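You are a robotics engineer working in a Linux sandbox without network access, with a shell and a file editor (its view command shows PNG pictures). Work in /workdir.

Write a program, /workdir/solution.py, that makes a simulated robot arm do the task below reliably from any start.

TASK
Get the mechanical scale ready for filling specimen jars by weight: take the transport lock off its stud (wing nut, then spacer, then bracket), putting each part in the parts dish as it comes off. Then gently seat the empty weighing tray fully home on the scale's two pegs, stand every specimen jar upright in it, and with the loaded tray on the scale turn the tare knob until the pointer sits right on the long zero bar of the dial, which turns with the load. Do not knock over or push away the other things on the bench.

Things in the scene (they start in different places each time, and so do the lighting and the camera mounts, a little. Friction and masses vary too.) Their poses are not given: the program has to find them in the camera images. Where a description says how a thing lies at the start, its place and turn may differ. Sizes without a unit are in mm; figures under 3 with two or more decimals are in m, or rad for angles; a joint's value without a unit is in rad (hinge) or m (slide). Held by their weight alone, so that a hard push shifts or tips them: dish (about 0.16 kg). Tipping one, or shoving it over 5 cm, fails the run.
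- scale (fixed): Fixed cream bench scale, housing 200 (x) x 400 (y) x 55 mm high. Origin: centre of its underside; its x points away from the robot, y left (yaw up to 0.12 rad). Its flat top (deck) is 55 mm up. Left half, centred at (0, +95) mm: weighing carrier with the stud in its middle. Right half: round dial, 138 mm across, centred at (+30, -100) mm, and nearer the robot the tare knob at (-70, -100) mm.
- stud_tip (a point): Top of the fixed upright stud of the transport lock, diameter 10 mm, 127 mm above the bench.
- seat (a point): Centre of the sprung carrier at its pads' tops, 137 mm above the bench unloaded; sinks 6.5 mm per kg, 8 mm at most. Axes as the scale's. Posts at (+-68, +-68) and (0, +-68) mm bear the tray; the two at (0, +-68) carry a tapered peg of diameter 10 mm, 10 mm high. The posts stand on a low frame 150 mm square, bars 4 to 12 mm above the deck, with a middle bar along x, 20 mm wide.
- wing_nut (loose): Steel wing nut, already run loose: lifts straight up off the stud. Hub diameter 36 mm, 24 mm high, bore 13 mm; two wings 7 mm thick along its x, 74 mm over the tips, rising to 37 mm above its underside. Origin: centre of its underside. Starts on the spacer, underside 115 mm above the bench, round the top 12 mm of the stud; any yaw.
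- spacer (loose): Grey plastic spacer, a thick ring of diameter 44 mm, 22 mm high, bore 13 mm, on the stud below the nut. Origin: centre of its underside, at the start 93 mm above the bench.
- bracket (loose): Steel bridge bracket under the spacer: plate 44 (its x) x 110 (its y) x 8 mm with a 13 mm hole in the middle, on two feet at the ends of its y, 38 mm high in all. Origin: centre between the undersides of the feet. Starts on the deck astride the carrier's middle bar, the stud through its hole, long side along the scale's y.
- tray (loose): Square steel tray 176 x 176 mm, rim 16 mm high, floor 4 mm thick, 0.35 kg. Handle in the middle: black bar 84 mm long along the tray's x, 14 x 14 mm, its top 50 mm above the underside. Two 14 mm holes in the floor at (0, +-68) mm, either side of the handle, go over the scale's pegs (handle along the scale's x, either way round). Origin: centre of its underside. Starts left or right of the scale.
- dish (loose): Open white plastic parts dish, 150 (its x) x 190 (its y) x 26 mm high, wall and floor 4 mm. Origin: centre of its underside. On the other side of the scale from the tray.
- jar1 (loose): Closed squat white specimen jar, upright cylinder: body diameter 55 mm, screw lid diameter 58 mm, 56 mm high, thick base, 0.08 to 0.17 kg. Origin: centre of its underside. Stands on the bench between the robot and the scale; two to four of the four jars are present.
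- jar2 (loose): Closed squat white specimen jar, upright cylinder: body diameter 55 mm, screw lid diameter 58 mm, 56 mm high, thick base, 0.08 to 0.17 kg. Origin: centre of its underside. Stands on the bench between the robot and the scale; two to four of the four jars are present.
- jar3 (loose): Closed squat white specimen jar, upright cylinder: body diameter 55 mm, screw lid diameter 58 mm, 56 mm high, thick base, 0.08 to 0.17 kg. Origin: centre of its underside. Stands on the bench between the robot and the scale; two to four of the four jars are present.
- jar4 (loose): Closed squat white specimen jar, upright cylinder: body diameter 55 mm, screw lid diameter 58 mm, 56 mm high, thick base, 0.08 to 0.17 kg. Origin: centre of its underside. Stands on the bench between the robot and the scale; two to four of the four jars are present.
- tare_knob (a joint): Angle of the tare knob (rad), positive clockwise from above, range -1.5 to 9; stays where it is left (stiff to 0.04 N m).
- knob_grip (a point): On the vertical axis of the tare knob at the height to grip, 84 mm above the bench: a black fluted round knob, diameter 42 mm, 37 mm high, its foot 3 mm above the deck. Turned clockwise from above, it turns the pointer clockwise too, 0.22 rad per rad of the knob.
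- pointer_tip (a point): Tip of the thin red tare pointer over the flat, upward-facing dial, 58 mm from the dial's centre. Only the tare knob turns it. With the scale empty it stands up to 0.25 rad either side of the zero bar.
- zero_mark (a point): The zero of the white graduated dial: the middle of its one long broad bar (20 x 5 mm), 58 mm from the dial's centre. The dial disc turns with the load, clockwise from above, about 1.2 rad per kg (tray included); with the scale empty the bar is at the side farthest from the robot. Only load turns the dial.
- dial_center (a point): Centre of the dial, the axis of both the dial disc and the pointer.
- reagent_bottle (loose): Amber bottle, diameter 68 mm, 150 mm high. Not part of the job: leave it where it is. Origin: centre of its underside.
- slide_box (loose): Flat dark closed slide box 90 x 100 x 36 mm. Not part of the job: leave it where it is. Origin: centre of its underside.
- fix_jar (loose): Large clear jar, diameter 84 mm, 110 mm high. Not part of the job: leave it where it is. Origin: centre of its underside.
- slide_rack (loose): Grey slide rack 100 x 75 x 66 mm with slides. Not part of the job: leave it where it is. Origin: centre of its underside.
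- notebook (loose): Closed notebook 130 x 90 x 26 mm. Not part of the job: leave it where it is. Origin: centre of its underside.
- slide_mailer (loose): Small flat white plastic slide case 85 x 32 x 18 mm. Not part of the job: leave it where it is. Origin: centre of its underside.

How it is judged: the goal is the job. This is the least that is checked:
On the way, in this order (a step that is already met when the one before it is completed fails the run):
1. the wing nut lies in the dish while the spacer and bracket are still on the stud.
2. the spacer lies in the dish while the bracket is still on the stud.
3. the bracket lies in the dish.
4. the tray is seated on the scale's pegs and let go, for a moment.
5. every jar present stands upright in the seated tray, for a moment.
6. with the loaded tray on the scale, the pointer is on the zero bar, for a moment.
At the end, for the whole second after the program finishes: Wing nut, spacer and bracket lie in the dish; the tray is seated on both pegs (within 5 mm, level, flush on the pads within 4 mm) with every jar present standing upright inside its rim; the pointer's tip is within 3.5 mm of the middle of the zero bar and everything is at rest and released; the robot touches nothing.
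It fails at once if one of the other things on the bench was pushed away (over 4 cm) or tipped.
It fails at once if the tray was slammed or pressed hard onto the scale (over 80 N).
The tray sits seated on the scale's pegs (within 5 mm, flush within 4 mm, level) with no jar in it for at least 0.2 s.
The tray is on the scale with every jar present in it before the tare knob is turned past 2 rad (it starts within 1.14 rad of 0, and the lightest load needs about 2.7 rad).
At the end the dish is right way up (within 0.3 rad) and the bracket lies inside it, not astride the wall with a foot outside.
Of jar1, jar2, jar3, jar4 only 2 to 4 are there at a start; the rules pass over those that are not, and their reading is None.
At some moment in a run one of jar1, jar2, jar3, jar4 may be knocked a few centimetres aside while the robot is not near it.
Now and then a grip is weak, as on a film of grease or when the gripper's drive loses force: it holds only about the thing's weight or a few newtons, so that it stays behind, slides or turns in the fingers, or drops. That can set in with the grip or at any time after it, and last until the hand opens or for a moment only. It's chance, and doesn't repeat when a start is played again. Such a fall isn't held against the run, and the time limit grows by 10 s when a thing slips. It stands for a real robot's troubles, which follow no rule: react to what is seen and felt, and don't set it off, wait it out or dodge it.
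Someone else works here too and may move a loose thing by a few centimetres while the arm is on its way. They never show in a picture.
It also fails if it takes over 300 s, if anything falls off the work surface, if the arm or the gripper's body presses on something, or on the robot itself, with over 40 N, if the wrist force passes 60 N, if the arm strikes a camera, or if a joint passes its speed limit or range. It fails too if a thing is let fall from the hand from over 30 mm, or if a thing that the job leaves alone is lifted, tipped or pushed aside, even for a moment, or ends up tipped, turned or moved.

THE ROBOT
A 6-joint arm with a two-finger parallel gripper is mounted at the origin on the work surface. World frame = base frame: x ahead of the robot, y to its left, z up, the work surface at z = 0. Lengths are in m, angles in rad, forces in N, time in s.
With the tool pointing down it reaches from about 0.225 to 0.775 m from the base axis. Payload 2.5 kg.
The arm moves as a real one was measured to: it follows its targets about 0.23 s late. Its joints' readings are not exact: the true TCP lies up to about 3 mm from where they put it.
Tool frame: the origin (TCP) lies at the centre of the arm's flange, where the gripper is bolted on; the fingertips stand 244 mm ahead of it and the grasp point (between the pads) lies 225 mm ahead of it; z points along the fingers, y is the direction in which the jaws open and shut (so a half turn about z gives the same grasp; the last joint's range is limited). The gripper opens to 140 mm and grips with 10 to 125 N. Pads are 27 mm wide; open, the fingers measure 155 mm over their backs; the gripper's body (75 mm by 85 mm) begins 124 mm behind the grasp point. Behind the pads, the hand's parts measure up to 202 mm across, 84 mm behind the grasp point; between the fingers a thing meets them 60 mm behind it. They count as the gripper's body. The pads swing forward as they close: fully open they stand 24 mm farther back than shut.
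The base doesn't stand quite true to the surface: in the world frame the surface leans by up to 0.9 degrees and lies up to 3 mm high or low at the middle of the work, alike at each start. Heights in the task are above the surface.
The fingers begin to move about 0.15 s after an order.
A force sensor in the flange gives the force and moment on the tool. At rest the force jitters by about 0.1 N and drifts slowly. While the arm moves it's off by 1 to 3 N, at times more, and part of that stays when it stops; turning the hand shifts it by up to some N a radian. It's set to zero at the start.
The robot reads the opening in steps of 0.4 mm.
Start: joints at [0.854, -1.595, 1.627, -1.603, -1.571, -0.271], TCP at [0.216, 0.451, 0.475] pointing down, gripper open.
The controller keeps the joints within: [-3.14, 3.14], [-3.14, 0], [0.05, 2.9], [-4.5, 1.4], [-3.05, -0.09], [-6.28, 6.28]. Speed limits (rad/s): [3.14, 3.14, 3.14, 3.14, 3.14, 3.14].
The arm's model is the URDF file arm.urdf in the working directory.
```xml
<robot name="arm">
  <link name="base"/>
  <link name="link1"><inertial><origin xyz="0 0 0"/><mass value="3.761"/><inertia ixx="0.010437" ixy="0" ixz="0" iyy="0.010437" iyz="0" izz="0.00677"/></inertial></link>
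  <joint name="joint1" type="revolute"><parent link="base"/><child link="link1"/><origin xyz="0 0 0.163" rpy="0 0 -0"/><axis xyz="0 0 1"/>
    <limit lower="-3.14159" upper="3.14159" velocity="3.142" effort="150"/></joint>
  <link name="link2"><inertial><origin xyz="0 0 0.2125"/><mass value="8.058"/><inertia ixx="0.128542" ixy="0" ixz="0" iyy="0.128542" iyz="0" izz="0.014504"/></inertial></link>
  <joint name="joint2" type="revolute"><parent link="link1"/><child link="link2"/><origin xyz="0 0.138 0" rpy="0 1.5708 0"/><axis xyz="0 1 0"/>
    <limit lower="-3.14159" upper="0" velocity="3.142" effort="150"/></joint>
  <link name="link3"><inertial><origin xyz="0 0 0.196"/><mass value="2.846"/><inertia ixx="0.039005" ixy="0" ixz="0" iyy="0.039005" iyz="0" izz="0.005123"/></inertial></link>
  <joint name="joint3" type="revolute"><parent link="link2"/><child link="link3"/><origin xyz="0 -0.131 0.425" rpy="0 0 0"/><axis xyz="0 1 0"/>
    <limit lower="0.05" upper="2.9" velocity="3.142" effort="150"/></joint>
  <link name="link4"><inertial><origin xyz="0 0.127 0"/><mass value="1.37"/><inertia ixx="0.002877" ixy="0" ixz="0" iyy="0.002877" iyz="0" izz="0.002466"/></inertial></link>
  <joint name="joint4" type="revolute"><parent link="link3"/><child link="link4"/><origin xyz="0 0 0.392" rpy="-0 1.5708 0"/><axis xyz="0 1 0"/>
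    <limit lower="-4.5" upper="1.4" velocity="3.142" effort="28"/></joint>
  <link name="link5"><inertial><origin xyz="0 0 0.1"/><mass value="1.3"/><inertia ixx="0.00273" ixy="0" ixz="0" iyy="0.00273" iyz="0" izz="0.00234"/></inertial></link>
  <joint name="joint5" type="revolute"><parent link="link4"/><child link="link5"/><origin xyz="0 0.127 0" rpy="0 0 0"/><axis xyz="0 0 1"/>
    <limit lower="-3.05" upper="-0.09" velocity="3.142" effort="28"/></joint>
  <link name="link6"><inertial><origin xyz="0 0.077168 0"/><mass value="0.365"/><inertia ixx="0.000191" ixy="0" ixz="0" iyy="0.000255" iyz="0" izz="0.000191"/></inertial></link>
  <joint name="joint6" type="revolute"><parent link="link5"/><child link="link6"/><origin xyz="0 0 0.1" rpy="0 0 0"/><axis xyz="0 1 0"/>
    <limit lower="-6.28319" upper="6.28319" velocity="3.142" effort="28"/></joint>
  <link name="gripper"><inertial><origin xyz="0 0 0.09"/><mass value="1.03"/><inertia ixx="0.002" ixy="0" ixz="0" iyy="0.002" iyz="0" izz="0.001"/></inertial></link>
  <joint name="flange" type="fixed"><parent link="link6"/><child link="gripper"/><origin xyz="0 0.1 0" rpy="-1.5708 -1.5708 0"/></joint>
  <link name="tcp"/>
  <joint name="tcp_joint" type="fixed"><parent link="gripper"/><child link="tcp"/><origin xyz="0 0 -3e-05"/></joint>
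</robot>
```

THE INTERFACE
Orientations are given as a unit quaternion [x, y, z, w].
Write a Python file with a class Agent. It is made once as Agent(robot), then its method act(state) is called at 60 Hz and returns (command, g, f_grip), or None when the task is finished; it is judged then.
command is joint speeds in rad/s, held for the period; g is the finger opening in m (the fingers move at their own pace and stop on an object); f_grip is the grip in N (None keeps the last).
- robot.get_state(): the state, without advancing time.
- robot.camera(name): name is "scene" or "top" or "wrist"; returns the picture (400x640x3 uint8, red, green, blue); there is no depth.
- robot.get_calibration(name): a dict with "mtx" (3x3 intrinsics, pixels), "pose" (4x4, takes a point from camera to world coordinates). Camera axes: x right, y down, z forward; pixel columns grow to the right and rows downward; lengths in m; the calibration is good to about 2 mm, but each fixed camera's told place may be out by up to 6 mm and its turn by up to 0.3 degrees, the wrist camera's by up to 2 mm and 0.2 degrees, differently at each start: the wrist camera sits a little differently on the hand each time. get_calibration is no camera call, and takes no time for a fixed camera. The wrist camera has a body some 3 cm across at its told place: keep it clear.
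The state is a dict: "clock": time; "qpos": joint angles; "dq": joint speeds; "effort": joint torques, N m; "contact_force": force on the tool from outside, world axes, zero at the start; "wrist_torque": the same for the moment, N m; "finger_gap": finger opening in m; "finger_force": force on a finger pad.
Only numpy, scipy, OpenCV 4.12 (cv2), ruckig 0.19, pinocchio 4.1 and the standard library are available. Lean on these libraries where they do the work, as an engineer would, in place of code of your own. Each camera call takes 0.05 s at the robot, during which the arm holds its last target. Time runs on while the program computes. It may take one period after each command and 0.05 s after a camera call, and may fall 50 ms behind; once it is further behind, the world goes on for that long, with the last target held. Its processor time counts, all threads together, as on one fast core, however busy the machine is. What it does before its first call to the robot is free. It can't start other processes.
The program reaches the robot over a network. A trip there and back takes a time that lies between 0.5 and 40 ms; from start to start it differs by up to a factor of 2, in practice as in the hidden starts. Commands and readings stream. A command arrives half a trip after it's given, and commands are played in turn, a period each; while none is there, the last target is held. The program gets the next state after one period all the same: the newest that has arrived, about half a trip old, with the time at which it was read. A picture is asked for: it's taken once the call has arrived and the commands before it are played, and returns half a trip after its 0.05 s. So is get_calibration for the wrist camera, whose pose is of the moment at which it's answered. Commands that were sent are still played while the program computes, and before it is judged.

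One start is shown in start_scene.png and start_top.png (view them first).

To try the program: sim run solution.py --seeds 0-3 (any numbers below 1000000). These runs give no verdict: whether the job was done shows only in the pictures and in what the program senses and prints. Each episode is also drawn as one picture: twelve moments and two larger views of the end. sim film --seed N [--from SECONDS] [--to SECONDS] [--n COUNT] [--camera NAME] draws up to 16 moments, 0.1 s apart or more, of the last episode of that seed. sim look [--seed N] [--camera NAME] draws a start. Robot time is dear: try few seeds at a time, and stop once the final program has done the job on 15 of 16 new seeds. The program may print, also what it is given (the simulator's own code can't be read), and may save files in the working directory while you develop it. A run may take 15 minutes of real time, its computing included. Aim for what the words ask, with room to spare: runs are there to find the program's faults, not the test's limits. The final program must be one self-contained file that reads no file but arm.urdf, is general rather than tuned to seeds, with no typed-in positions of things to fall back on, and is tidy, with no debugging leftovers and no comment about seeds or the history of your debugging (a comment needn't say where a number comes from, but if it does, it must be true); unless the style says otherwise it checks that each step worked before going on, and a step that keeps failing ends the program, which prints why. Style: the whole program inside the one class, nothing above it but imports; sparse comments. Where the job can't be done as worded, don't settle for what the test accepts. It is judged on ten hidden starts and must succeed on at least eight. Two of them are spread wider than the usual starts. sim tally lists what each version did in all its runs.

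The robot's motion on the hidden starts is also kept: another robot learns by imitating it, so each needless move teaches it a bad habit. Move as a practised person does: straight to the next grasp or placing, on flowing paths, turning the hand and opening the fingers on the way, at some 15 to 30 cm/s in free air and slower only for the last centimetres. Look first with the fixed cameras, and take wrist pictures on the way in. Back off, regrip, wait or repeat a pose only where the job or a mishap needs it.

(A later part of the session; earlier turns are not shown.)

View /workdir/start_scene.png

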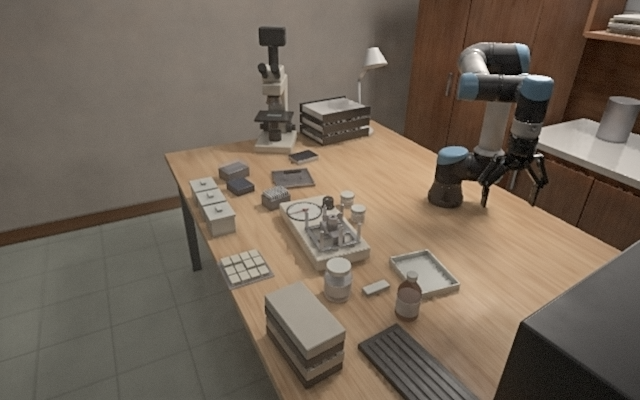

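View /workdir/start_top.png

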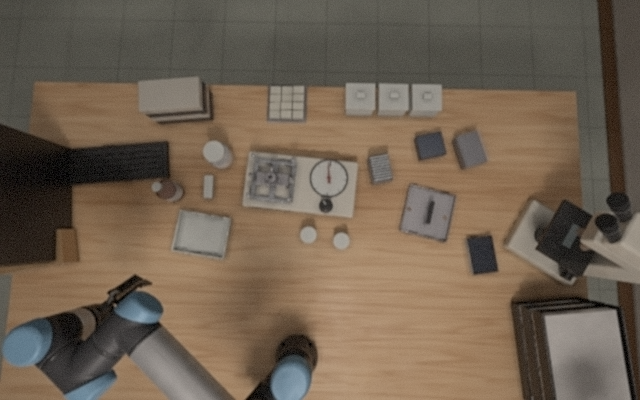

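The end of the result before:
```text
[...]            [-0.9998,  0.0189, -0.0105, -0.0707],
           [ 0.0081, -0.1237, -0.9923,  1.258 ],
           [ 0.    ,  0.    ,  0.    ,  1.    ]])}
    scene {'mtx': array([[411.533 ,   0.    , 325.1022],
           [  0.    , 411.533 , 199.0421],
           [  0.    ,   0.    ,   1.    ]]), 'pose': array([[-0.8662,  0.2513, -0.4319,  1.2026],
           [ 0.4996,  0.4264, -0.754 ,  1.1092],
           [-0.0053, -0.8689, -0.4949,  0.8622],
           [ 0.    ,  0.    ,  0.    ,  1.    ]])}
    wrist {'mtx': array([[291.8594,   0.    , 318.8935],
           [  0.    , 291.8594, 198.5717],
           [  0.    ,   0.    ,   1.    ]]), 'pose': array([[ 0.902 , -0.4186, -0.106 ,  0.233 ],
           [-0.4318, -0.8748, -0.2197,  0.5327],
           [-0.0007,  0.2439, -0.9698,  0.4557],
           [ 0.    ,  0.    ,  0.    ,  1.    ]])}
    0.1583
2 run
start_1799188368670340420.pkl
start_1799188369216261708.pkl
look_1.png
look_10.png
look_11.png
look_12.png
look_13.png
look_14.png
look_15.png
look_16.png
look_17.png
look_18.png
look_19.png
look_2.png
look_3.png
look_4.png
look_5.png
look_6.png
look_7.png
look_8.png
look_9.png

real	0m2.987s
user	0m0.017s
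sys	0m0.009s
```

```bash
cd /workdir; python3 -c "
import cv2,numpy as np
ims=[cv2.imread(f'pics/look_{i}.png')[80:330,120:520] for i in range(4,20)]
cv2.imwrite('data/m.png',np.vstack([np.hstack(ims[i*4:i*4+4]) for i in range(4)]))"
```

View /workdir/data/m.png

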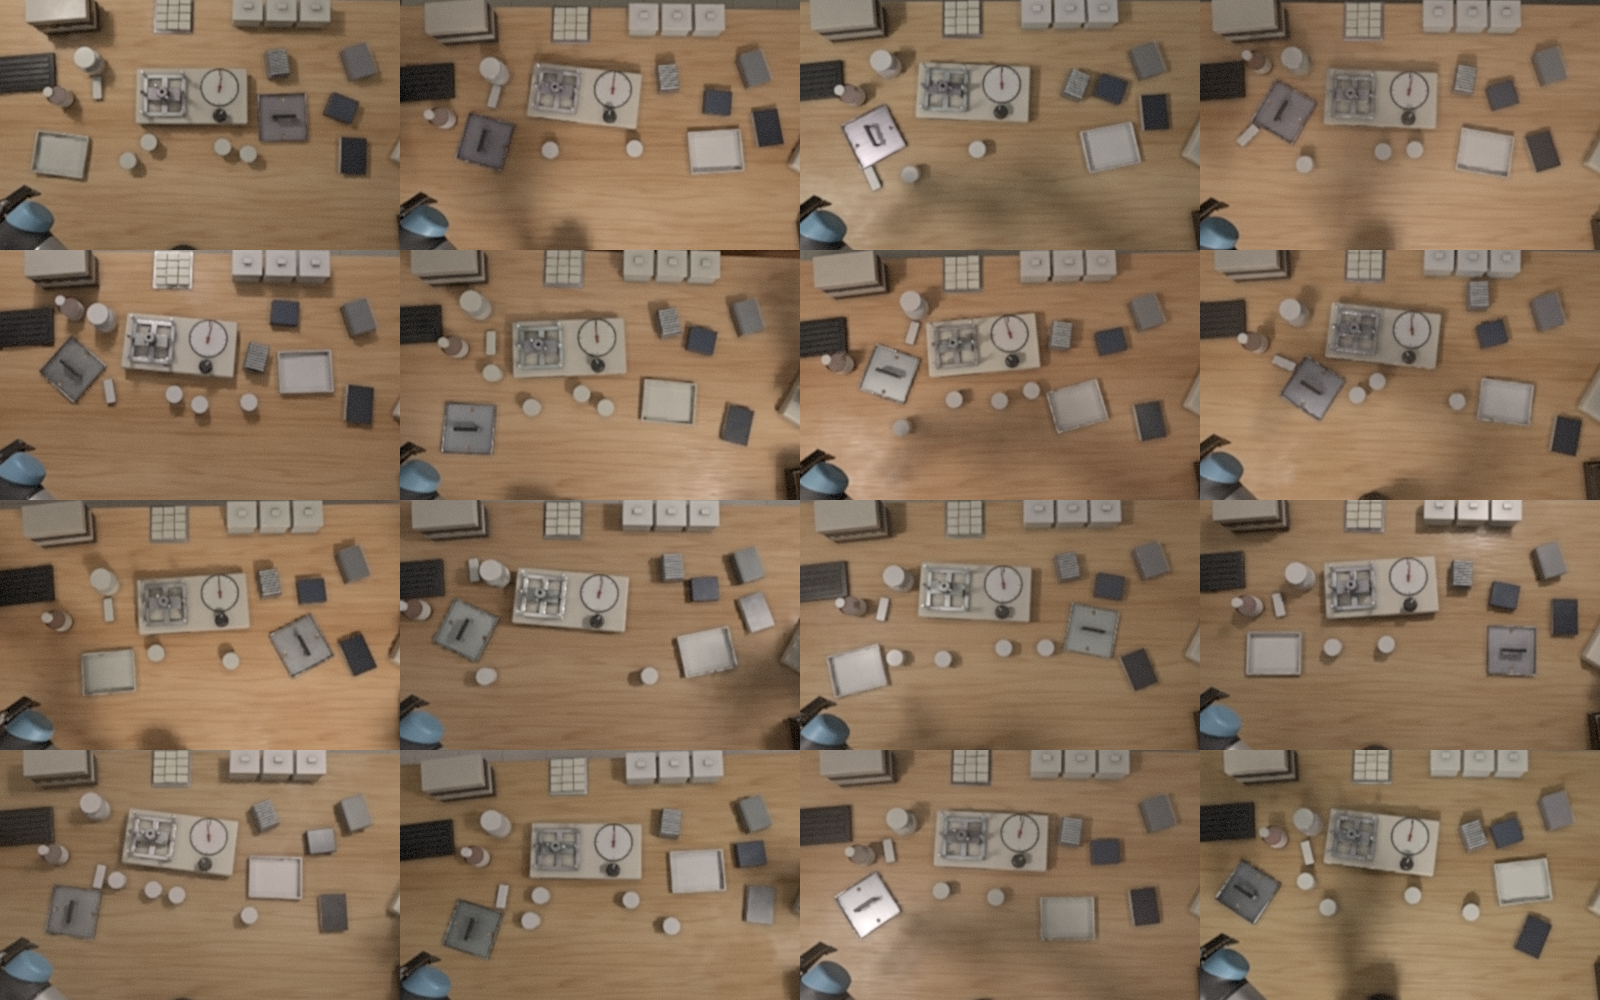

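```bash
cd /workdir; mv data/start_*368*.pkl data/s0.pkl; mv data/start_*.pkl data/s1.pkl; mkdir -p data/top; for i in $(seq 4 19); do cp pics/look_$i.png data/top/$((i-1)).png; done
for s in $(seq 19 60); do p=$(sim look --seed $s --camera top | awk '{print $2}'); mv $p data/top/$s.png; done
cat > dev/v.py <<'E'
import cv2,numpy as np,pickle,pinocchio as pin
d=pickle.load(open('data/s0.pkl','rb'))
m=pin.buildModelFromUrdf('arm.urdf');D=m.createData()
pin.framesForwardKinematics(m,D,d['state']['qpos']);T=D.oMf[m.getFrameId('tcp')].homogeneous
np.set_printoptions(precision=4,suppress=True)
print(T);print(np.linalg.inv(T)@d['wrist'][1]['pose'])
c=d['top'][1];P=c['mtx']@np.linalg.inv(c['pose'])[:3]
out=[]
for im in [d['top'][0],cv2.imread('data/top/17.png'),cv2.imread('data/top/3.png')]:
    r=.002
    H=P@np.array([[0,-r,.85],[-r,0,.75],[0,0,.03],[0,0,1]])
    o=cv2.warpPerspective(im,H,(750,350),flags=cv2.WARP_INVERSE_MAP|cv2.INTER_CUBIC)
    if not out:o=o[...,::-1]
    f=o.astype(np.float32)+4;s=(f[...,2]-f[...,0])/(f[...,2]+f[...,0]);print(np.median(s))
    out.append(np.hstack([o,cv2.cvtColor(np.clip(s/np.median(s)*200,0,255).astype('u1'),8)]))
cv2.imwrite('data/m.png',np.vstack(out))
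E
python3 dev/v.py
```

View /workdir/data/m.png

```text
[[ 0.4312  0.9023 -0.      0.2156]
 [ 0.9023 -0.4312  0.      0.4511]
 [-0.     -0.     -1.      0.4751]
 [ 0.      0.      0.      1.    ]]
[[-0.0007 -0.9698 -0.2439  0.0811]
 [ 1.     -0.0005 -0.0009 -0.0194]
 [ 0.0007 -0.2439  0.9698  0.0193]
 [ 0.      0.      0.      1.    ]]
0.24401914
0.215311
0.23770492
```

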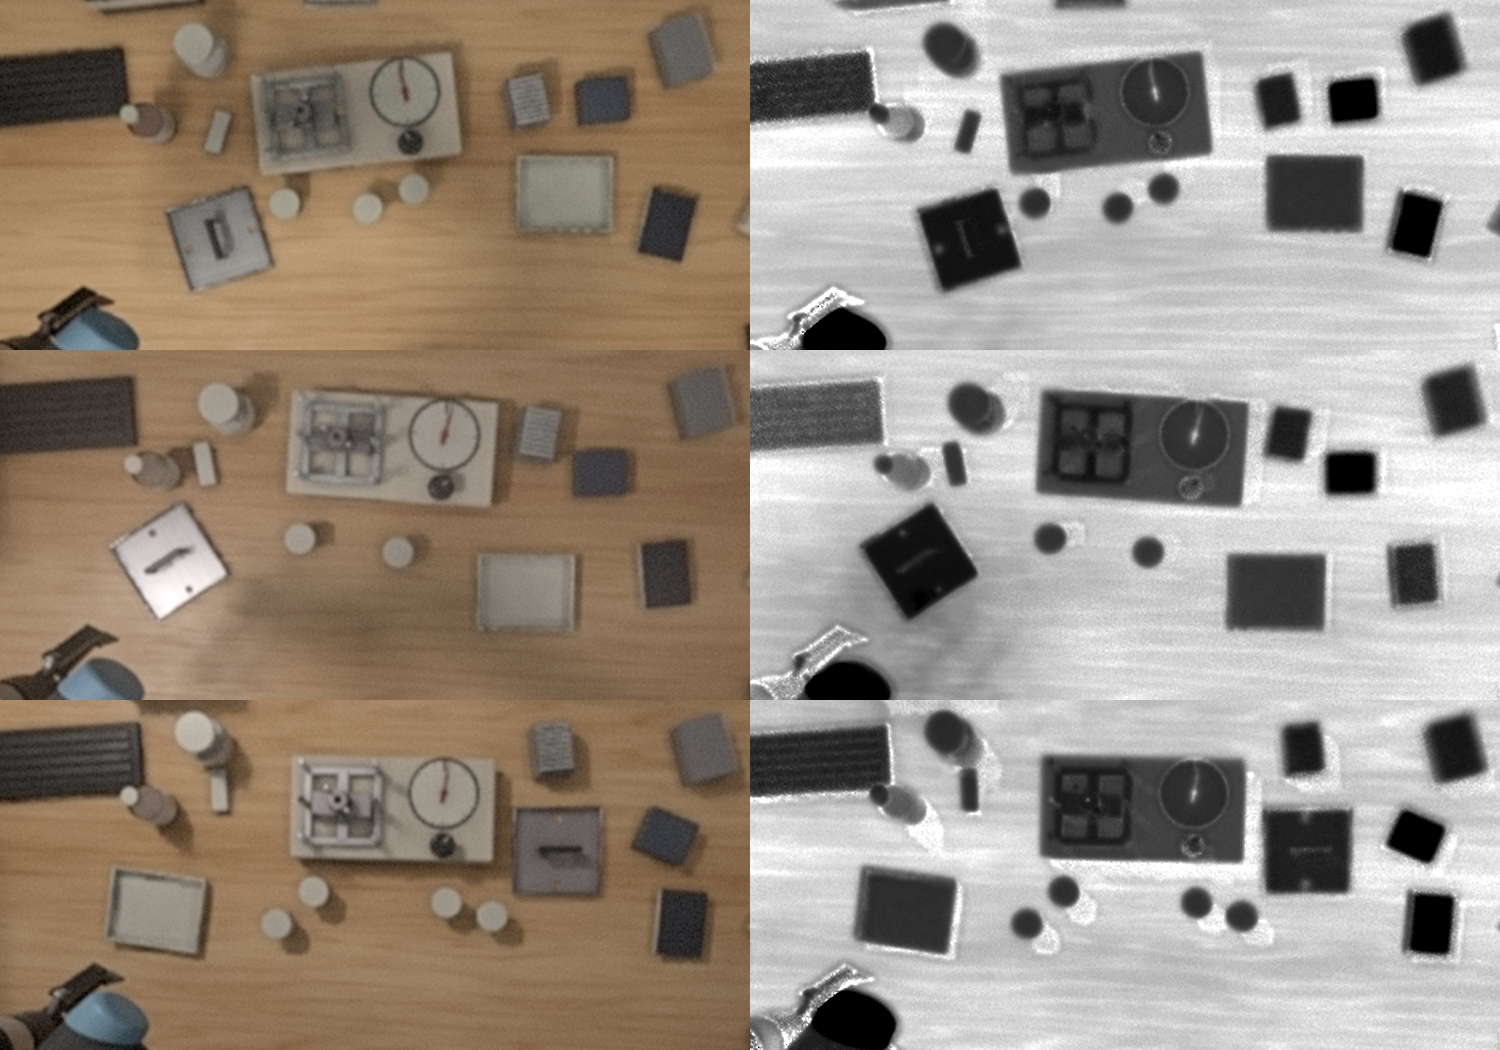

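```bash
cd /workdir; cat > dev/probe1.py <<'E'
import numpy as np, pickle, pinocchio as pin
class Agent:
    def __init__(s, robot):
        s.r=robot; s.m=pin.buildModelFromUrdf('arm.urdf'); s.d=s.m.createData(); s.f=s.m.getFrameId('tcp')
        s.st=robot.get_state(); s.q=s.st['qpos'].copy(); s.g=.14; s.log=[]; s.pics=[]
        pin.framesForwardKinematics(s.m,s.d,s.q); T=s.d.oMf[s.f]
        s.p=np.r_[T.translation-[0,0,.244],np.arctan2(T.rotation[1,0],T.rotation[0,0])]
        s.job=s.run()
    def ik(s,p):
        T=pin.SE3(pin.rpy.rpyToMatrix(np.pi,0,p[3]),p[:3]+[0,0,.244]); q=s.q.copy()
        for _ in range(3):
            J=pin.computeFrameJacobian(s.m,s.d,q,s.f); pin.framesForwardKinematics(s.m,s.d,q)
            q+=np.linalg.solve(J,pin.log6(s.d.oMf[s.f].actInv(T)).vector)
        return q
    def go(s,p,T=None,shots=()):
        a=s.p.copy(); p=np.array(p)
        T=T or max(.8,np.linalg.norm(p[:3]-a[:3])/.2,abs(p[3]-a[3])/1.2); n=int(T*60)
        for i in range(1,n+1):
            u=i/n; s.p=a+(p-a)*u**3*(10-15*u+6*u*u)
            if i in shots: s.shot('mov')
            yield
        for i in range(36): yield
    def shot(s,tag,cam='wrist'):
        t0=s.st['clock']; im=s.r.camera(cam); st=s.r.get_state()
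        c=s.r.get_calibration(cam) if tag!='mov' else None
        s.pics.append(dict(tag=tag,cam=cam,im=im,t0=t0,st=st,cal=c,i=len(s.log),p=s.p.copy()))
    def run(s):
        s.shot('top','top'); s.shot('scene','scene'); s.shot('start')
        for tag,p,g in [('tray',(.374,.31,.14,.3),.05),('stud',(.61,.128,.24,0),.06),('stud',(.61,.128,.18,0),.06),('stud',(.61,.128,.18,1.57),.014),('stud',(.61,.128,.18,3.14),0.0),
              ('stud',(.61,.128,.18,-1.57),.036),('knob',(.56,-.07,.12,-1.57),.044),('knob',(.56,-.07,.12,0),.044),('',(.56,-.07,.19,0),.075),('jar',(.434,.012,.19,0),.075),('jar',(.434,.012,.10,0),.075)]:
            s.g=g; yield from s.go(p); s.shot(tag)
        yield from s.go((.462,-.38,.12,0),shots=(20,40,60,80,100)); s.shot('dish')
        s.g=.1; yield from s.go((.462,-.38,.12,-1.57),shots=(20,40,60)); s.shot('dish'); s.shot('top','top')
        pickle.dump((s.log,s.pics),open('data/p1.pkl','wb'))
    def act(s, st):
        s.st=st
        try: next(s.job)
        except StopIteration: return None
        q=s.ik(s.p); v=(q-s.q)*60; s.q=q; s.log.append((st,q,s.g))
        return v,s.g,None
E
time sim run dev/probe1.py --seeds 1
python3 -c "
import pickle,cv2,numpy as np
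L,P=pickle.load(open('data/p1.pkl','rb'))
for i,p in enumerate(P):print(i,p['tag'],p['t0'],p['st']['clock'],L[min(p['i']+1,len(L)-1)][0]['clock'])
I=[p['im'][...,::-1] for p in P]
cv2.imwrite('data/m.png',np.vstack([np.hstack([I[k] for k in r]) for r in [(3,4,5),(6,7,8),(9,10,13),(17,19,21)]]))"
```

View /workdir/data/m.png

```text
seed 1: ran (28.47 s)
  peaks (forces smoothed over 0.04 s; joint_speed as a share of its limit): {'wrist_N': 1.31, 'joint_speed': 0.71}
seed 1 drawn, picture: /workdir/pics/film_3_1.png
1 run
0 top 0.0 0.05 0.175
1 scene 0.0 0.1 0.175
2 start 0.0 0.1583 0.175
3 tray 1.9083 1.9583 1.975
4 stud 4.125 4.175 4.2
5 stud 5.5833 5.6333 5.65
6 stud 7.5333 7.5833 7.6
7 stud 9.4833 9.5417 9.5583
8 stud 14.0583 14.1083 14.125
9 knob 15.7583 15.8083 15.825
10 knob 17.7083 17.7667 17.7833
11  19.1667 19.2167 19.2333
12 jar 20.6167 20.6667 20.6917
13 jar 22.075 22.125 22.1417
14 mov 22.4417 22.4917 22.5083
15 mov 22.825 22.875 22.8917
16 mov 23.2083 23.2667 23.2833
17 mov 23.6 23.65 23.6667
18 mov 23.9833 24.0333 24.05
19 dish 24.95 25.0 25.0167
20 mov 25.3167 25.375 25.3917
21 mov 25.7083 25.7583 25.775
22 mov 26.0917 26.1417 26.1583
23 dish 27.0583 27.1083 27.0417
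24 top 27.0583 27.1667 27.0417

real	0m38.:00s
user	0m0.029s
sys	0m0.005s
```

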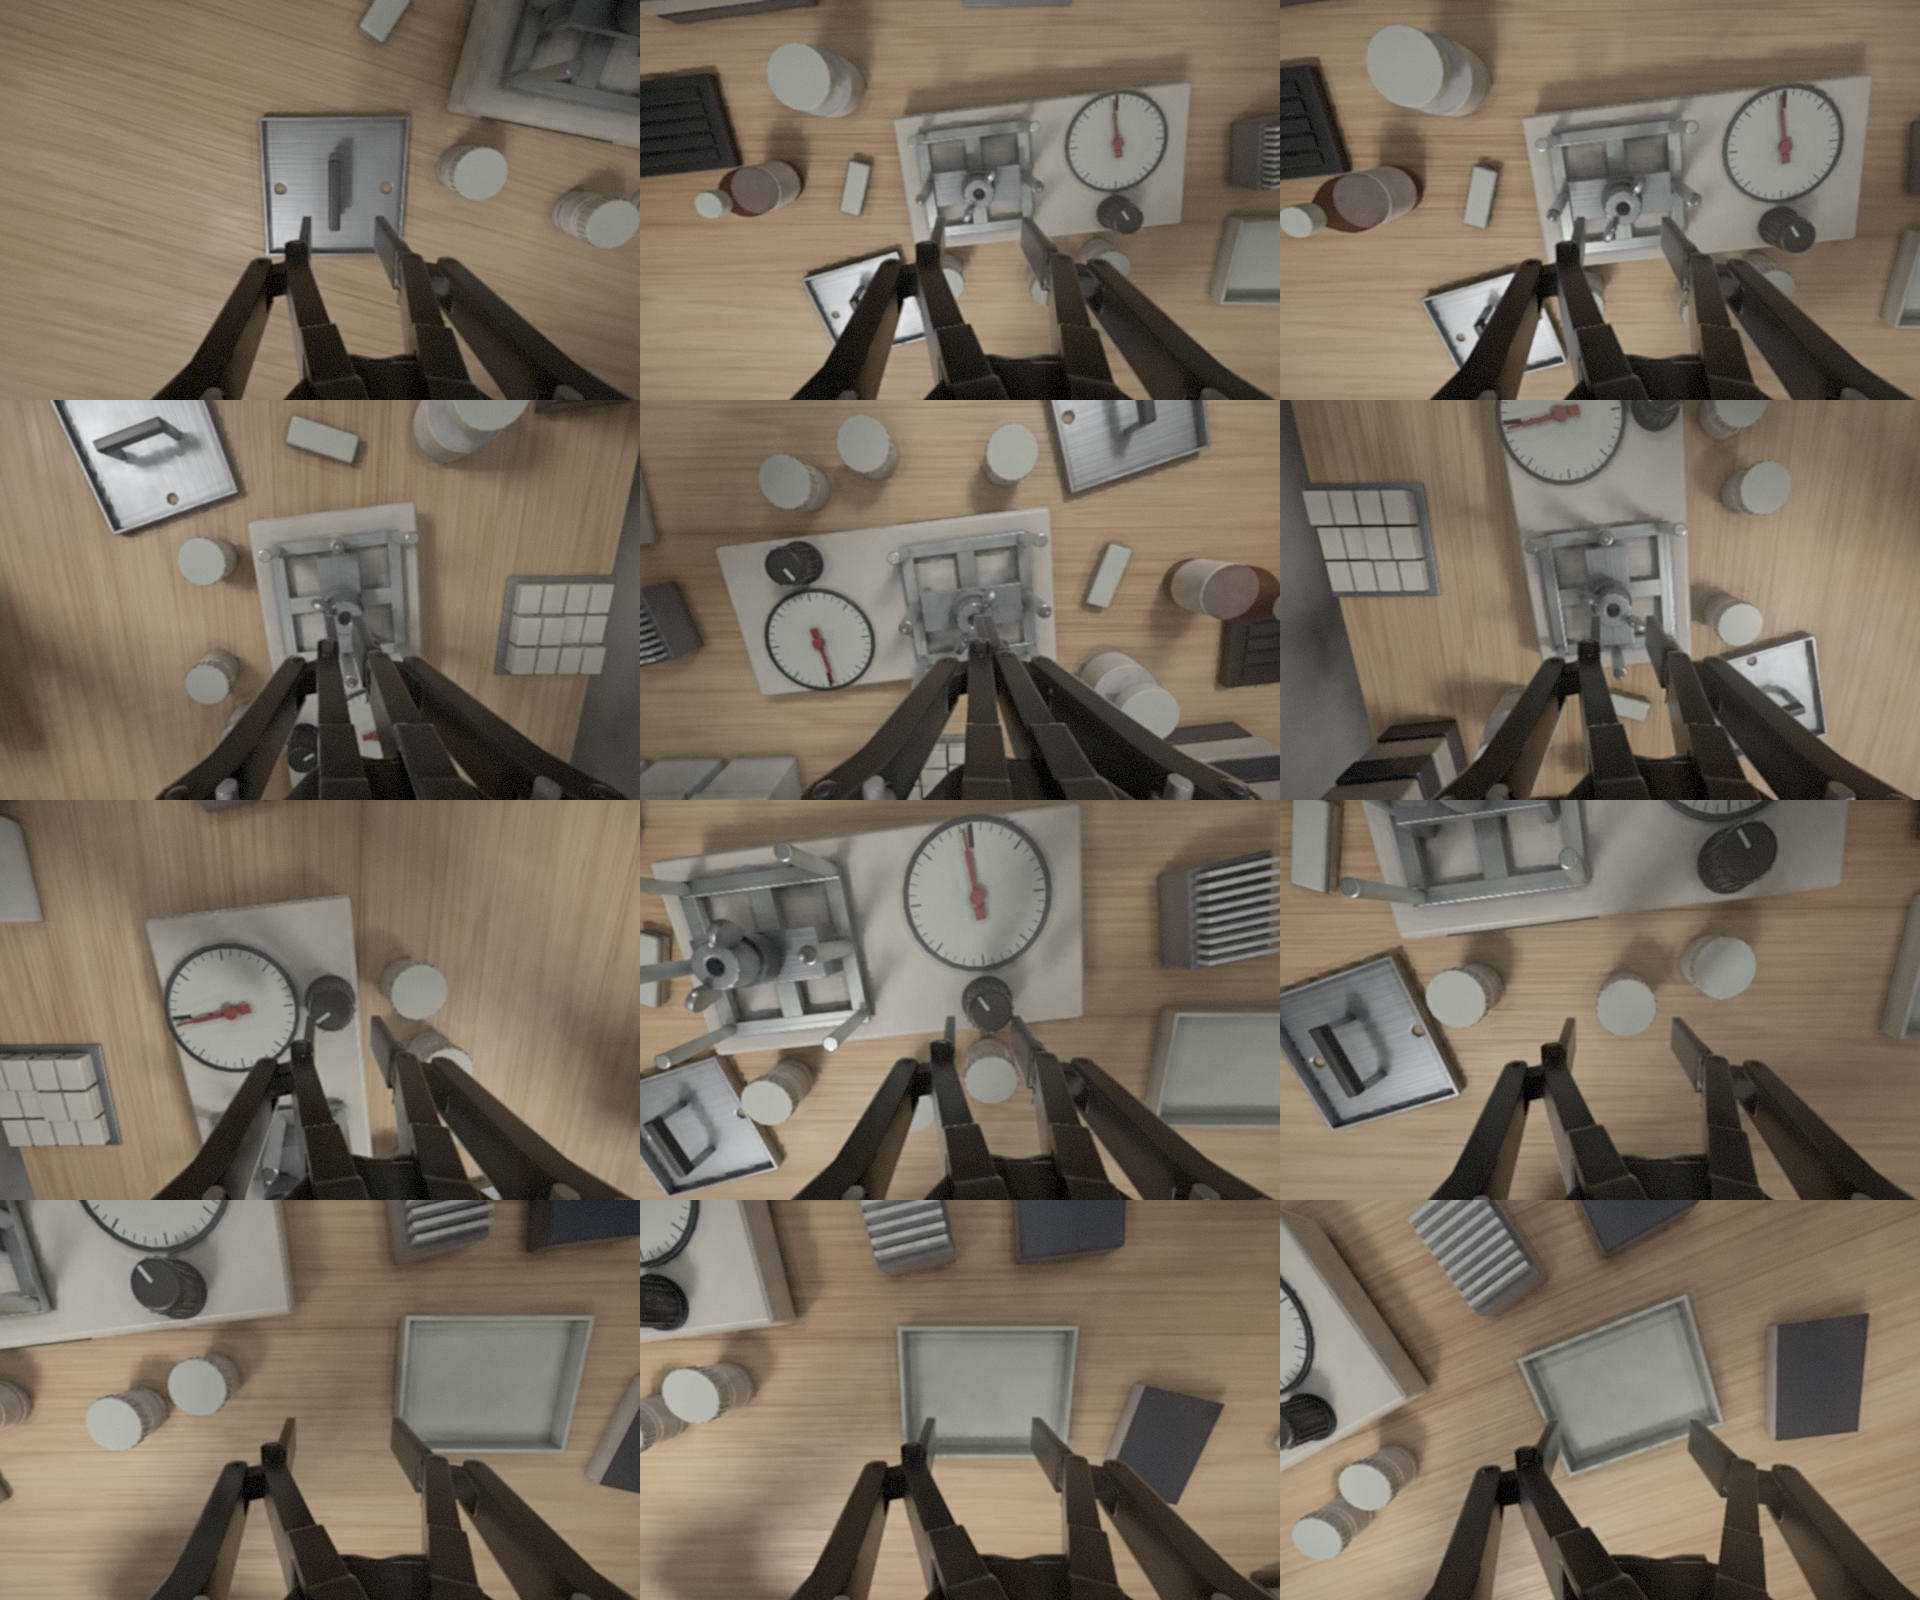

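```bash
cd /workdir; cat > dev/v.py <<'E'
import cv2,numpy as np,pickle,pinocchio as pin
np.set_printoptions(precision=4,suppress=True,linewidth=170)
L,P=pickle.load(open('data/p1.pkl','rb'))
m=pin.buildModelFromUrdf('arm.urdf');D=m.createData()
def fk(q):
    pin.framesForwardKinematics(m,D,q);return D.oMf[m.getFrameId('tcp')].homogeneous.copy()
for p in P:
    if p['cam']=='wrist' and p['cal']:
        print(p['tag'],(np.linalg.inv(fk(p['st']['qpos']))@p['cal']['pose'])[:3,3],(p['st']['qpos']-L[p['i']-1][1])*1e3,p['st']['contact_force'],p['st']['wrist_torque'],p['st']['finger_gap'])
i0=P[13]['i']
for st,q,g in L[i0+45:i0+90]: print(st['clock'],fk(q)[:3,3],fk(st['qpos'])[:3,3],st['dq'][0].round(3),st['contact_force'])
print()
for st,q,g in L[:120:4]: print(st['clock'],fk(q)[:3,3],fk(st['qpos'])[:3,3],st['finger_gap'],st['contact_force'])
I=[p['im'][...,::-1] for p in P]
z=lambda k,x,y:cv2.resize(I[k][y:y+180,x:x+220],None,fx=4,fy=4,interpolation=cv2.INTER_CUBIC)
cv2.imwrite('data/m.png',np.vstack([np.hstack([z(5,230,100),z(10,10,70)]),np.hstack([z(10,230,5),z(3,230,95)])]))
E
python3 dev/v.py
```

View /workdir/data/m.png

```text
start [ 0.0812 -0.0194  0.0193] [1767.9317 -277.8973   25.1672  252.736    -0.0306 -927.072 ] [ 0.0203  0.169  -0.089 ] [-0.0002  0.004   0.0006] 0.140049
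tray [ 0.0811 -0.0194  0.0193] [ 0.1707 -0.0189 -0.0456  0.1286 -0.0313 -0.1929] [-4.148  -0.9064  0.1841] [-0.0066  0.027  -0.009 ] 0.049875
stud [ 0.0811 -0.0194  0.0193] [ 0.067  -0.0474  0.1592 -0.0362  0.0047 -0.0207] [-5.5146  0.2994 -0.2543] [ 0.0059  0.0278 -0.0146] 0.05985
stud [ 0.0811 -0.0194  0.0193] [ 0.007  -0.0042 -0.1394  0.1832  0.0167 -0.0087] [-5.1145 -0.0225  0.6229] [-0.0057  0.0196 -0.0275] 0.05985
stud [ 0.0811 -0.0194  0.0194] [ 0.0304 -0.1012  0.0068  0.0224  0.0084  0.4987] [1.0491 1.6801 0.5229] [ 0.02   -0.0067 -0.0117] 0.013965
stud [ 0.0811 -0.0194  0.0194] [-0.0662 -0.0286 -0.0189 -0.0088 -0.048   0.4421] [-0.4458  8.9222  0.3194] [ 0.0436  0.0127 -0.1394] 0.0
stud [ 0.0812 -0.0194  0.0193] [ 0.0304  0.0203  0.0029 -0.0039  0.0323 -0.1213] [-7.1797  6.7839  0.1294] [ 0.0331  0.0418 -0.1475] 0.03591
knob [ 0.0811 -0.0194  0.0194] [ 0.1827  0.0211 -0.1469  0.145  -0.053   0.1391] [-7.411   7.0407 -0.1555] [ 0.0397  0.0386 -0.1555] 0.04389
knob [ 0.0811 -0.0194  0.0194] [ 0.0151 -0.0036 -0.0849  0.0068 -0.0071  0.5034] [-5.2325  0.1504 -0.0233] [ 0.0049  0.0361 -0.0215] 0.04389
 [ 0.0811 -0.0194  0.0193] [ 0.0151  0.038   0.1594 -0.219   0.0649  0.0114] [-5.0017 -0.9787 -0.2655] [-0.0117  0.0308 -0.0301] 0.075012
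jar [ 0.0811 -0.0194  0.0194] [-0.1053  0.2327 -0.2986 -0.0034  0.0168 -0.073 ] [-4.5881 -0.761  -0.0099] [-0.0087  0.0245 -0.0371] 0.075012
jar [ 0.0811 -0.0194  0.0194] [-0.0213 -0.0302 -0.2297  0.2745 -0.0072 -0.013 ] [-5.3995 -0.2032  0.1077] [-0.0045  0.0285 -0.0219] 0.075012
dish [ 0.0811 -0.0194  0.0193] [-0.0044 -0.0381  0.0416  0.0093 -0.0059  0.0399] [-4.8928  0.03    0.1306] [-0.0039  0.0356 -0.0278] 0.075012
dish [ 0.0811 -0.0195  0.0193] [-0.0523 -0.0253  0.0152  0.04   -0.0066 -0.42  ] [-7.3631  6.5238 -0.0235] [ 0.0305  0.0455 -0.1489] 0.100149
22.975 [ 0.4424 -0.1056  0.35  ] [ 0.439  -0.049   0.3472] -0.393 [-4.6947  0.2929  0.7496]
22.9917 [ 0.4428 -0.1113  0.3503] [ 0.4393 -0.0522  0.3473] -0.404 [-4.3435  1.0424  0.6817]
23.0083 [ 0.4432 -0.1171  0.3506] [ 0.4395 -0.0555  0.3475] -0.418 [-4.4032  1.1987  0.7365]
23.025 [ 0.4436 -0.1229  0.3509] [ 0.4398 -0.0589  0.3477] -0.436 [-5.0522  0.9136 -0.4222]
23.0417 [ 0.4441 -0.1288  0.3512] [ 0.4401 -0.0625  0.3478] -0.453 [-5.2376  0.8269 -0.7745]
23.0583 [ 0.4445 -0.1348  0.3515] [ 0.4404 -0.0663  0.3481] -0.469 [-5.3082  1.1213 -0.4213]
23.075 [ 0.4449 -0.1408  0.3518] [ 0.4407 -0.0702  0.3483] -0.487 [-5.3358  1.8077 -0.6653]
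23.0917 [ 0.4453 -0.1469  0.3521] [ 0.4411 -0.0743  0.3485] -0.502 [-5.7261  2.1031 -1.7168]
23.1083 [ 0.4458 -0.153   0.3524] [ 0.4415 -0.0786  0.3487] -0.517 [-6.2125  1.0845 -1.8982]
23.125 [ 0.4462 -0.1592  0.3527] [ 0.4419 -0.083   0.349 ] -0.532 [-5.9412  1.0185 -2.087 ]
23.1417 [ 0.4467 -0.1653  0.353 ] [ 0.4423 -0.0876  0.3492] -0.543 [-5.2388  0.738  -0.9451]
23.1583 [ 0.4471 -0.1716  0.3534] [ 0.4427 -0.0924  0.3495] -0.556 [-4.9208 -0.0397 -0.4927]
23.175 [ 0.4476 -0.1778  0.3537] [ 0.4431 -0.0972  0.3498] -0.565 [-3.5441  0.6215 -0.1079]
23.1917 [ 0.448 -0.184  0.354] [ 0.4436 -0.1023  0.35  ] -0.573 [-3.7594  0.3781 -0.2075]
23.2083 [ 0.4484 -0.1902  0.3543] [ 0.444  -0.1074  0.3503] -0.58 [-3.938   0.3986 -0.0127]
23.2833 [ 0.4489 -0.1964  0.3546] [ 0.4461 -0.1315  0.3516] -0.568 [-5.6487 -0.1389  1.0496]
23.3 [ 0.4493 -0.2027  0.355 ] [ 0.4465 -0.1367  0.3519] -0.538 [-4.7138 -0.8432  1.245 ]
23.3167 [ 0.4498 -0.2088  0.3553] [ 0.4468 -0.1416  0.3521] -0.502 [-5.8027 -1.3564  0.8824]
23.3333 [ 0.4502 -0.215   0.3556] [ 0.4471 -0.1462  0.3524] -0.478 [-6.366   0.0353  0.8017]
23.35 [ 0.4507 -0.2211  0.3559] [ 0.4474 -0.1507  0.3525] -0.463 [-6.5149 -0.8462  0.6787]
23.3667 [ 0.4511 -0.2272  0.3562] [ 0.4476 -0.1552  0.3528] -0.458 [-5.8609 -0.4435  0.0473]
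23.3833 [ 0.4515 -0.2332  0.3565] [ 0.4479 -0.1597  0.353 ] -0.456 [-5.4206  0.8213  0.5768]
23.4 [ 0.4519 -0.2392  0.3568] [ 0.4482 -0.1642  0.3532] -0.458 [-5.7792 -0.129   0.1773]
23.4167 [ 0.4524 -0.2451  0.3571] [ 0.4485 -0.1688  0.3535] -0.463 [-5.608   1.3994  0.141 ]
23.4333 [ 0.4528 -0.2509  0.3574] [ 0.4489 -0.1736  0.3537] -0.467 [-5.237   1.7092 -0.1498]
23.45 [ 0.4532 -0.2567  0.3577] [ 0.4492 -0.1784  0.354 ] -0.473 [-6.0382  1.2123  0.4999]
23.4667 [ 0.4536 -0.2624  0.358 ] [ 0.4496 -0.1834  0.3543] -0.475 [-4.7235  0.1266  0.0639]
23.4833 [ 0.454  -0.268   0.3583] [ 0.45   -0.1884  0.3546] -0.48 [-5.3812 -0.4502 -1.098 ]
23.5 [ 0.4544 -0.2735  0.3586] [ 0.4504 -0.1936  0.3549] -0.481 [-4.9366 -0.5239 -1.238 ]
23.5167 [ 0.4548 -0.2789  0.3588] [ 0.4508 -0.1988  0.3552] -0.48 [-4.3368  0.0585 -1.0748]
23.5333 [ 0.4552 -0.2842  0.3591] [ 0.4512 -0.2041  0.3555] -0.48 [-4.9883  0.0884 -0.6021]
23.55 [ 0.4555 -0.2894  0.3594] [ 0.4516 -0.2095  0.3558] -0.478 [-5.6069  0.05    0.0852]
23.5667 [ 0.4559 -0.2944  0.3596] [ 0.452  -0.2149  0.3561] -0.476 [-6.5689  0.3849 -0.0933]
23.5833 [ 0.4562 -0.2994  0.3599] [ 0.4524 -0.2203  0.3564] -0.472 [-6.7378 -0.0627  0.5453]
23.6 [ 0.4566 -0.3042  0.3601] [ 0.4529 -0.2258  0.3567] -0.466 [-5.4722 -0.4932  0.7445]
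23.6667 [ 0.4569 -0.3089  0.3604] [ 0.4544 -0.2475  0.3578] -0.43 [-6.2775 -1.4342  1.0577]
23.6833 [ 0.4572 -0.3134  0.3606] [ 0.4548 -0.2527  0.3581] -0.404 [-4.8366 -0.6789 -0.1933]
23.7 [ 0.4576 -0.3178  0.3608] [ 0.4551 -0.2575  0.3583] -0.38 [-4.9788 -0.7792 -0.1973]
23.7167 [ 0.4579 -0.3221  0.361 ] [ 0.4553 -0.2621  0.3585] -0.354 [-6.3815 -2.075  -0.4218]
23.7333 [ 0.4582 -0.3262  0.3613] [ 0.4556 -0.2665  0.3587] -0.34 [-6.1071 -0.8982 -0.9143]
23.75 [ 0.4584 -0.3302  0.3615] [ 0.4558 -0.2708  0.3589] -0.329 [-5.2491 -0.8882 -0.0658]
23.7667 [ 0.4587 -0.334   0.3617] [ 0.456  -0.275   0.3591] -0.319 [-4.8755 -0.2593  0.0923]
23.7833 [ 0.459  -0.3377  0.3618] [ 0.4562 -0.2791  0.3593] -0.312 [-4.6788 -0.7462  0.5669]
23.8 [ 0.4592 -0.3412  0.362 ] [ 0.4565 -0.2832  0.3595] -0.307 [-4.7576 -1.1347 -0.0436]
23.8167 [ 0.4595 -0.3445  0.3622] [ 0.4567 -0.2873  0.3597] -0.302 [-4.5949 -1.6341  0.1409]

0.0 [0.2156 0.4511 0.4751] [0.2156 0.4511 0.4751] 0.140049 [0. 0. 0.]
0.225 [0.2161 0.4507 0.4748] [0.2156 0.4511 0.4751] 0.140049 [-0.0796 -0.1109 -0.1747]
0.2917 [0.2185 0.4486 0.4734] [0.2156 0.4511 0.4751] 0.140049 [-0.0421  0.0131  0.0552]
0.3583 [0.2234 0.4442 0.4706] [0.2159 0.4508 0.4749] 0.130074 [ 0.0278  0.5051 -0.3609]
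0.425 [0.2314 0.4371 0.466 ] [0.217  0.4499 0.4743] 0.113316 [-0.58    1.1921  0.3804]
0.4917 [0.2423 0.4273 0.4597] [0.2195 0.4477 0.4729] 0.096957 [-0.9188  1.0666  0.6476]
0.5583 [0.2559 0.4152 0.4519] [0.2241 0.4437 0.4703] 0.08019899999999999 [-0.2341  1.777   1.3453]
0.625 [0.2715 0.4013 0.4429] [0.2311 0.4377 0.4664] 0.063441 [-1.4647  1.8505  0.3744]
0.6917 [0.2883 0.3863 0.4332] [0.2407 0.4295 0.461 ] 0.050673 [-1.5317  1.019  -0.9014]
0.7583 [0.3055 0.371  0.4234] [0.2527 0.4193 0.4543] 0.049875 [-1.4345  1.3025 -1.5584]
0.825 [0.3221 0.3562 0.4138] [0.2666 0.4075 0.4464] 0.049875 [-2.0722  0.006  -0.1157]
0.8917 [0.3373 0.3427 0.4051] [0.2818 0.3944 0.4378] 0.049875 [-1.8864 -0.6148  0.3785]
0.9583 [0.3503 0.3312 0.3977] [0.2976 0.3807 0.4288] 0.049875 [-0.5125 -0.8631 -1.1252]
1.025 [0.3605 0.322  0.3918] [0.3131 0.367  0.4199] 0.049875 [-2.8659 -0.959  -0.0025]
1.0917 [0.3677 0.3156 0.3876] [0.3276 0.354  0.4114] 0.049875 [-3.7489 -0.2199 -0.0642]
1.1583 [0.3719 0.3118 0.3852] [0.3405 0.3423 0.4039] 0.049875 [-3.7139 -2.0567 -1.7117]
1.225 [0.3737 0.3103 0.3842] [0.3511 0.3324 0.3977] 0.049875 [-3.5769 -1.0863 -0.1426]
1.2917 [0.374 0.31  0.384] [0.3592 0.3246 0.3929] 0.049875 [-3.0174 -1.243   1.0557]
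1.3583 [0.374 0.31  0.384] [0.3649 0.3191 0.3894] 0.049875 [-2.8593 -0.9473  0.1551]
1.425 [0.374 0.31  0.384] [0.3686 0.3154 0.3872] 0.049875 [-2.206  -0.2588 -0.6947]
1.4917 [0.374 0.31  0.384] [0.3709 0.3132 0.3859] 0.049875 [-3.6368 -0.5927  0.4195]
1.5583 [0.374 0.31  0.384] [0.3722 0.3118 0.3851] 0.049875 [-3.7694 -0.4044  0.1954]
1.625 [0.374 0.31  0.384] [0.373  0.311  0.3846] 0.049875 [-3.8424 -0.2655 -0.0654]
1.6917 [0.374 0.31  0.384] [0.3734 0.3106 0.3843] 0.049875 [-3.933  -0.5976 -0.042 ]
1.7583 [0.374 0.31  0.384] [0.3737 0.3103 0.3842] 0.049875 [-4.2922 -0.7583  0.1001]
1.825 [0.374 0.31  0.384] [0.3738 0.3102 0.3841] 0.049875 [-4.3761 -0.4154  0.0271]
1.8917 [0.374 0.31  0.384] [0.3739 0.3101 0.3841] 0.049875 [-4.1887 -0.5915  0.0899]
2.0083 [0.3742 0.3099 0.3841] [0.374  0.31   0.3841] 0.049875 [-3.947  -0.7097 -0.1067]
2.075 [0.3753 0.309  0.3845] [0.374  0.31   0.3841] 0.049875 [-4.1323 -0.6048  0.0561]
2.1417 [0.378  0.3069 0.3857] [0.3741 0.3099 0.3841] 0.05586 [-4.4101 -0.0452  0.1738]
```

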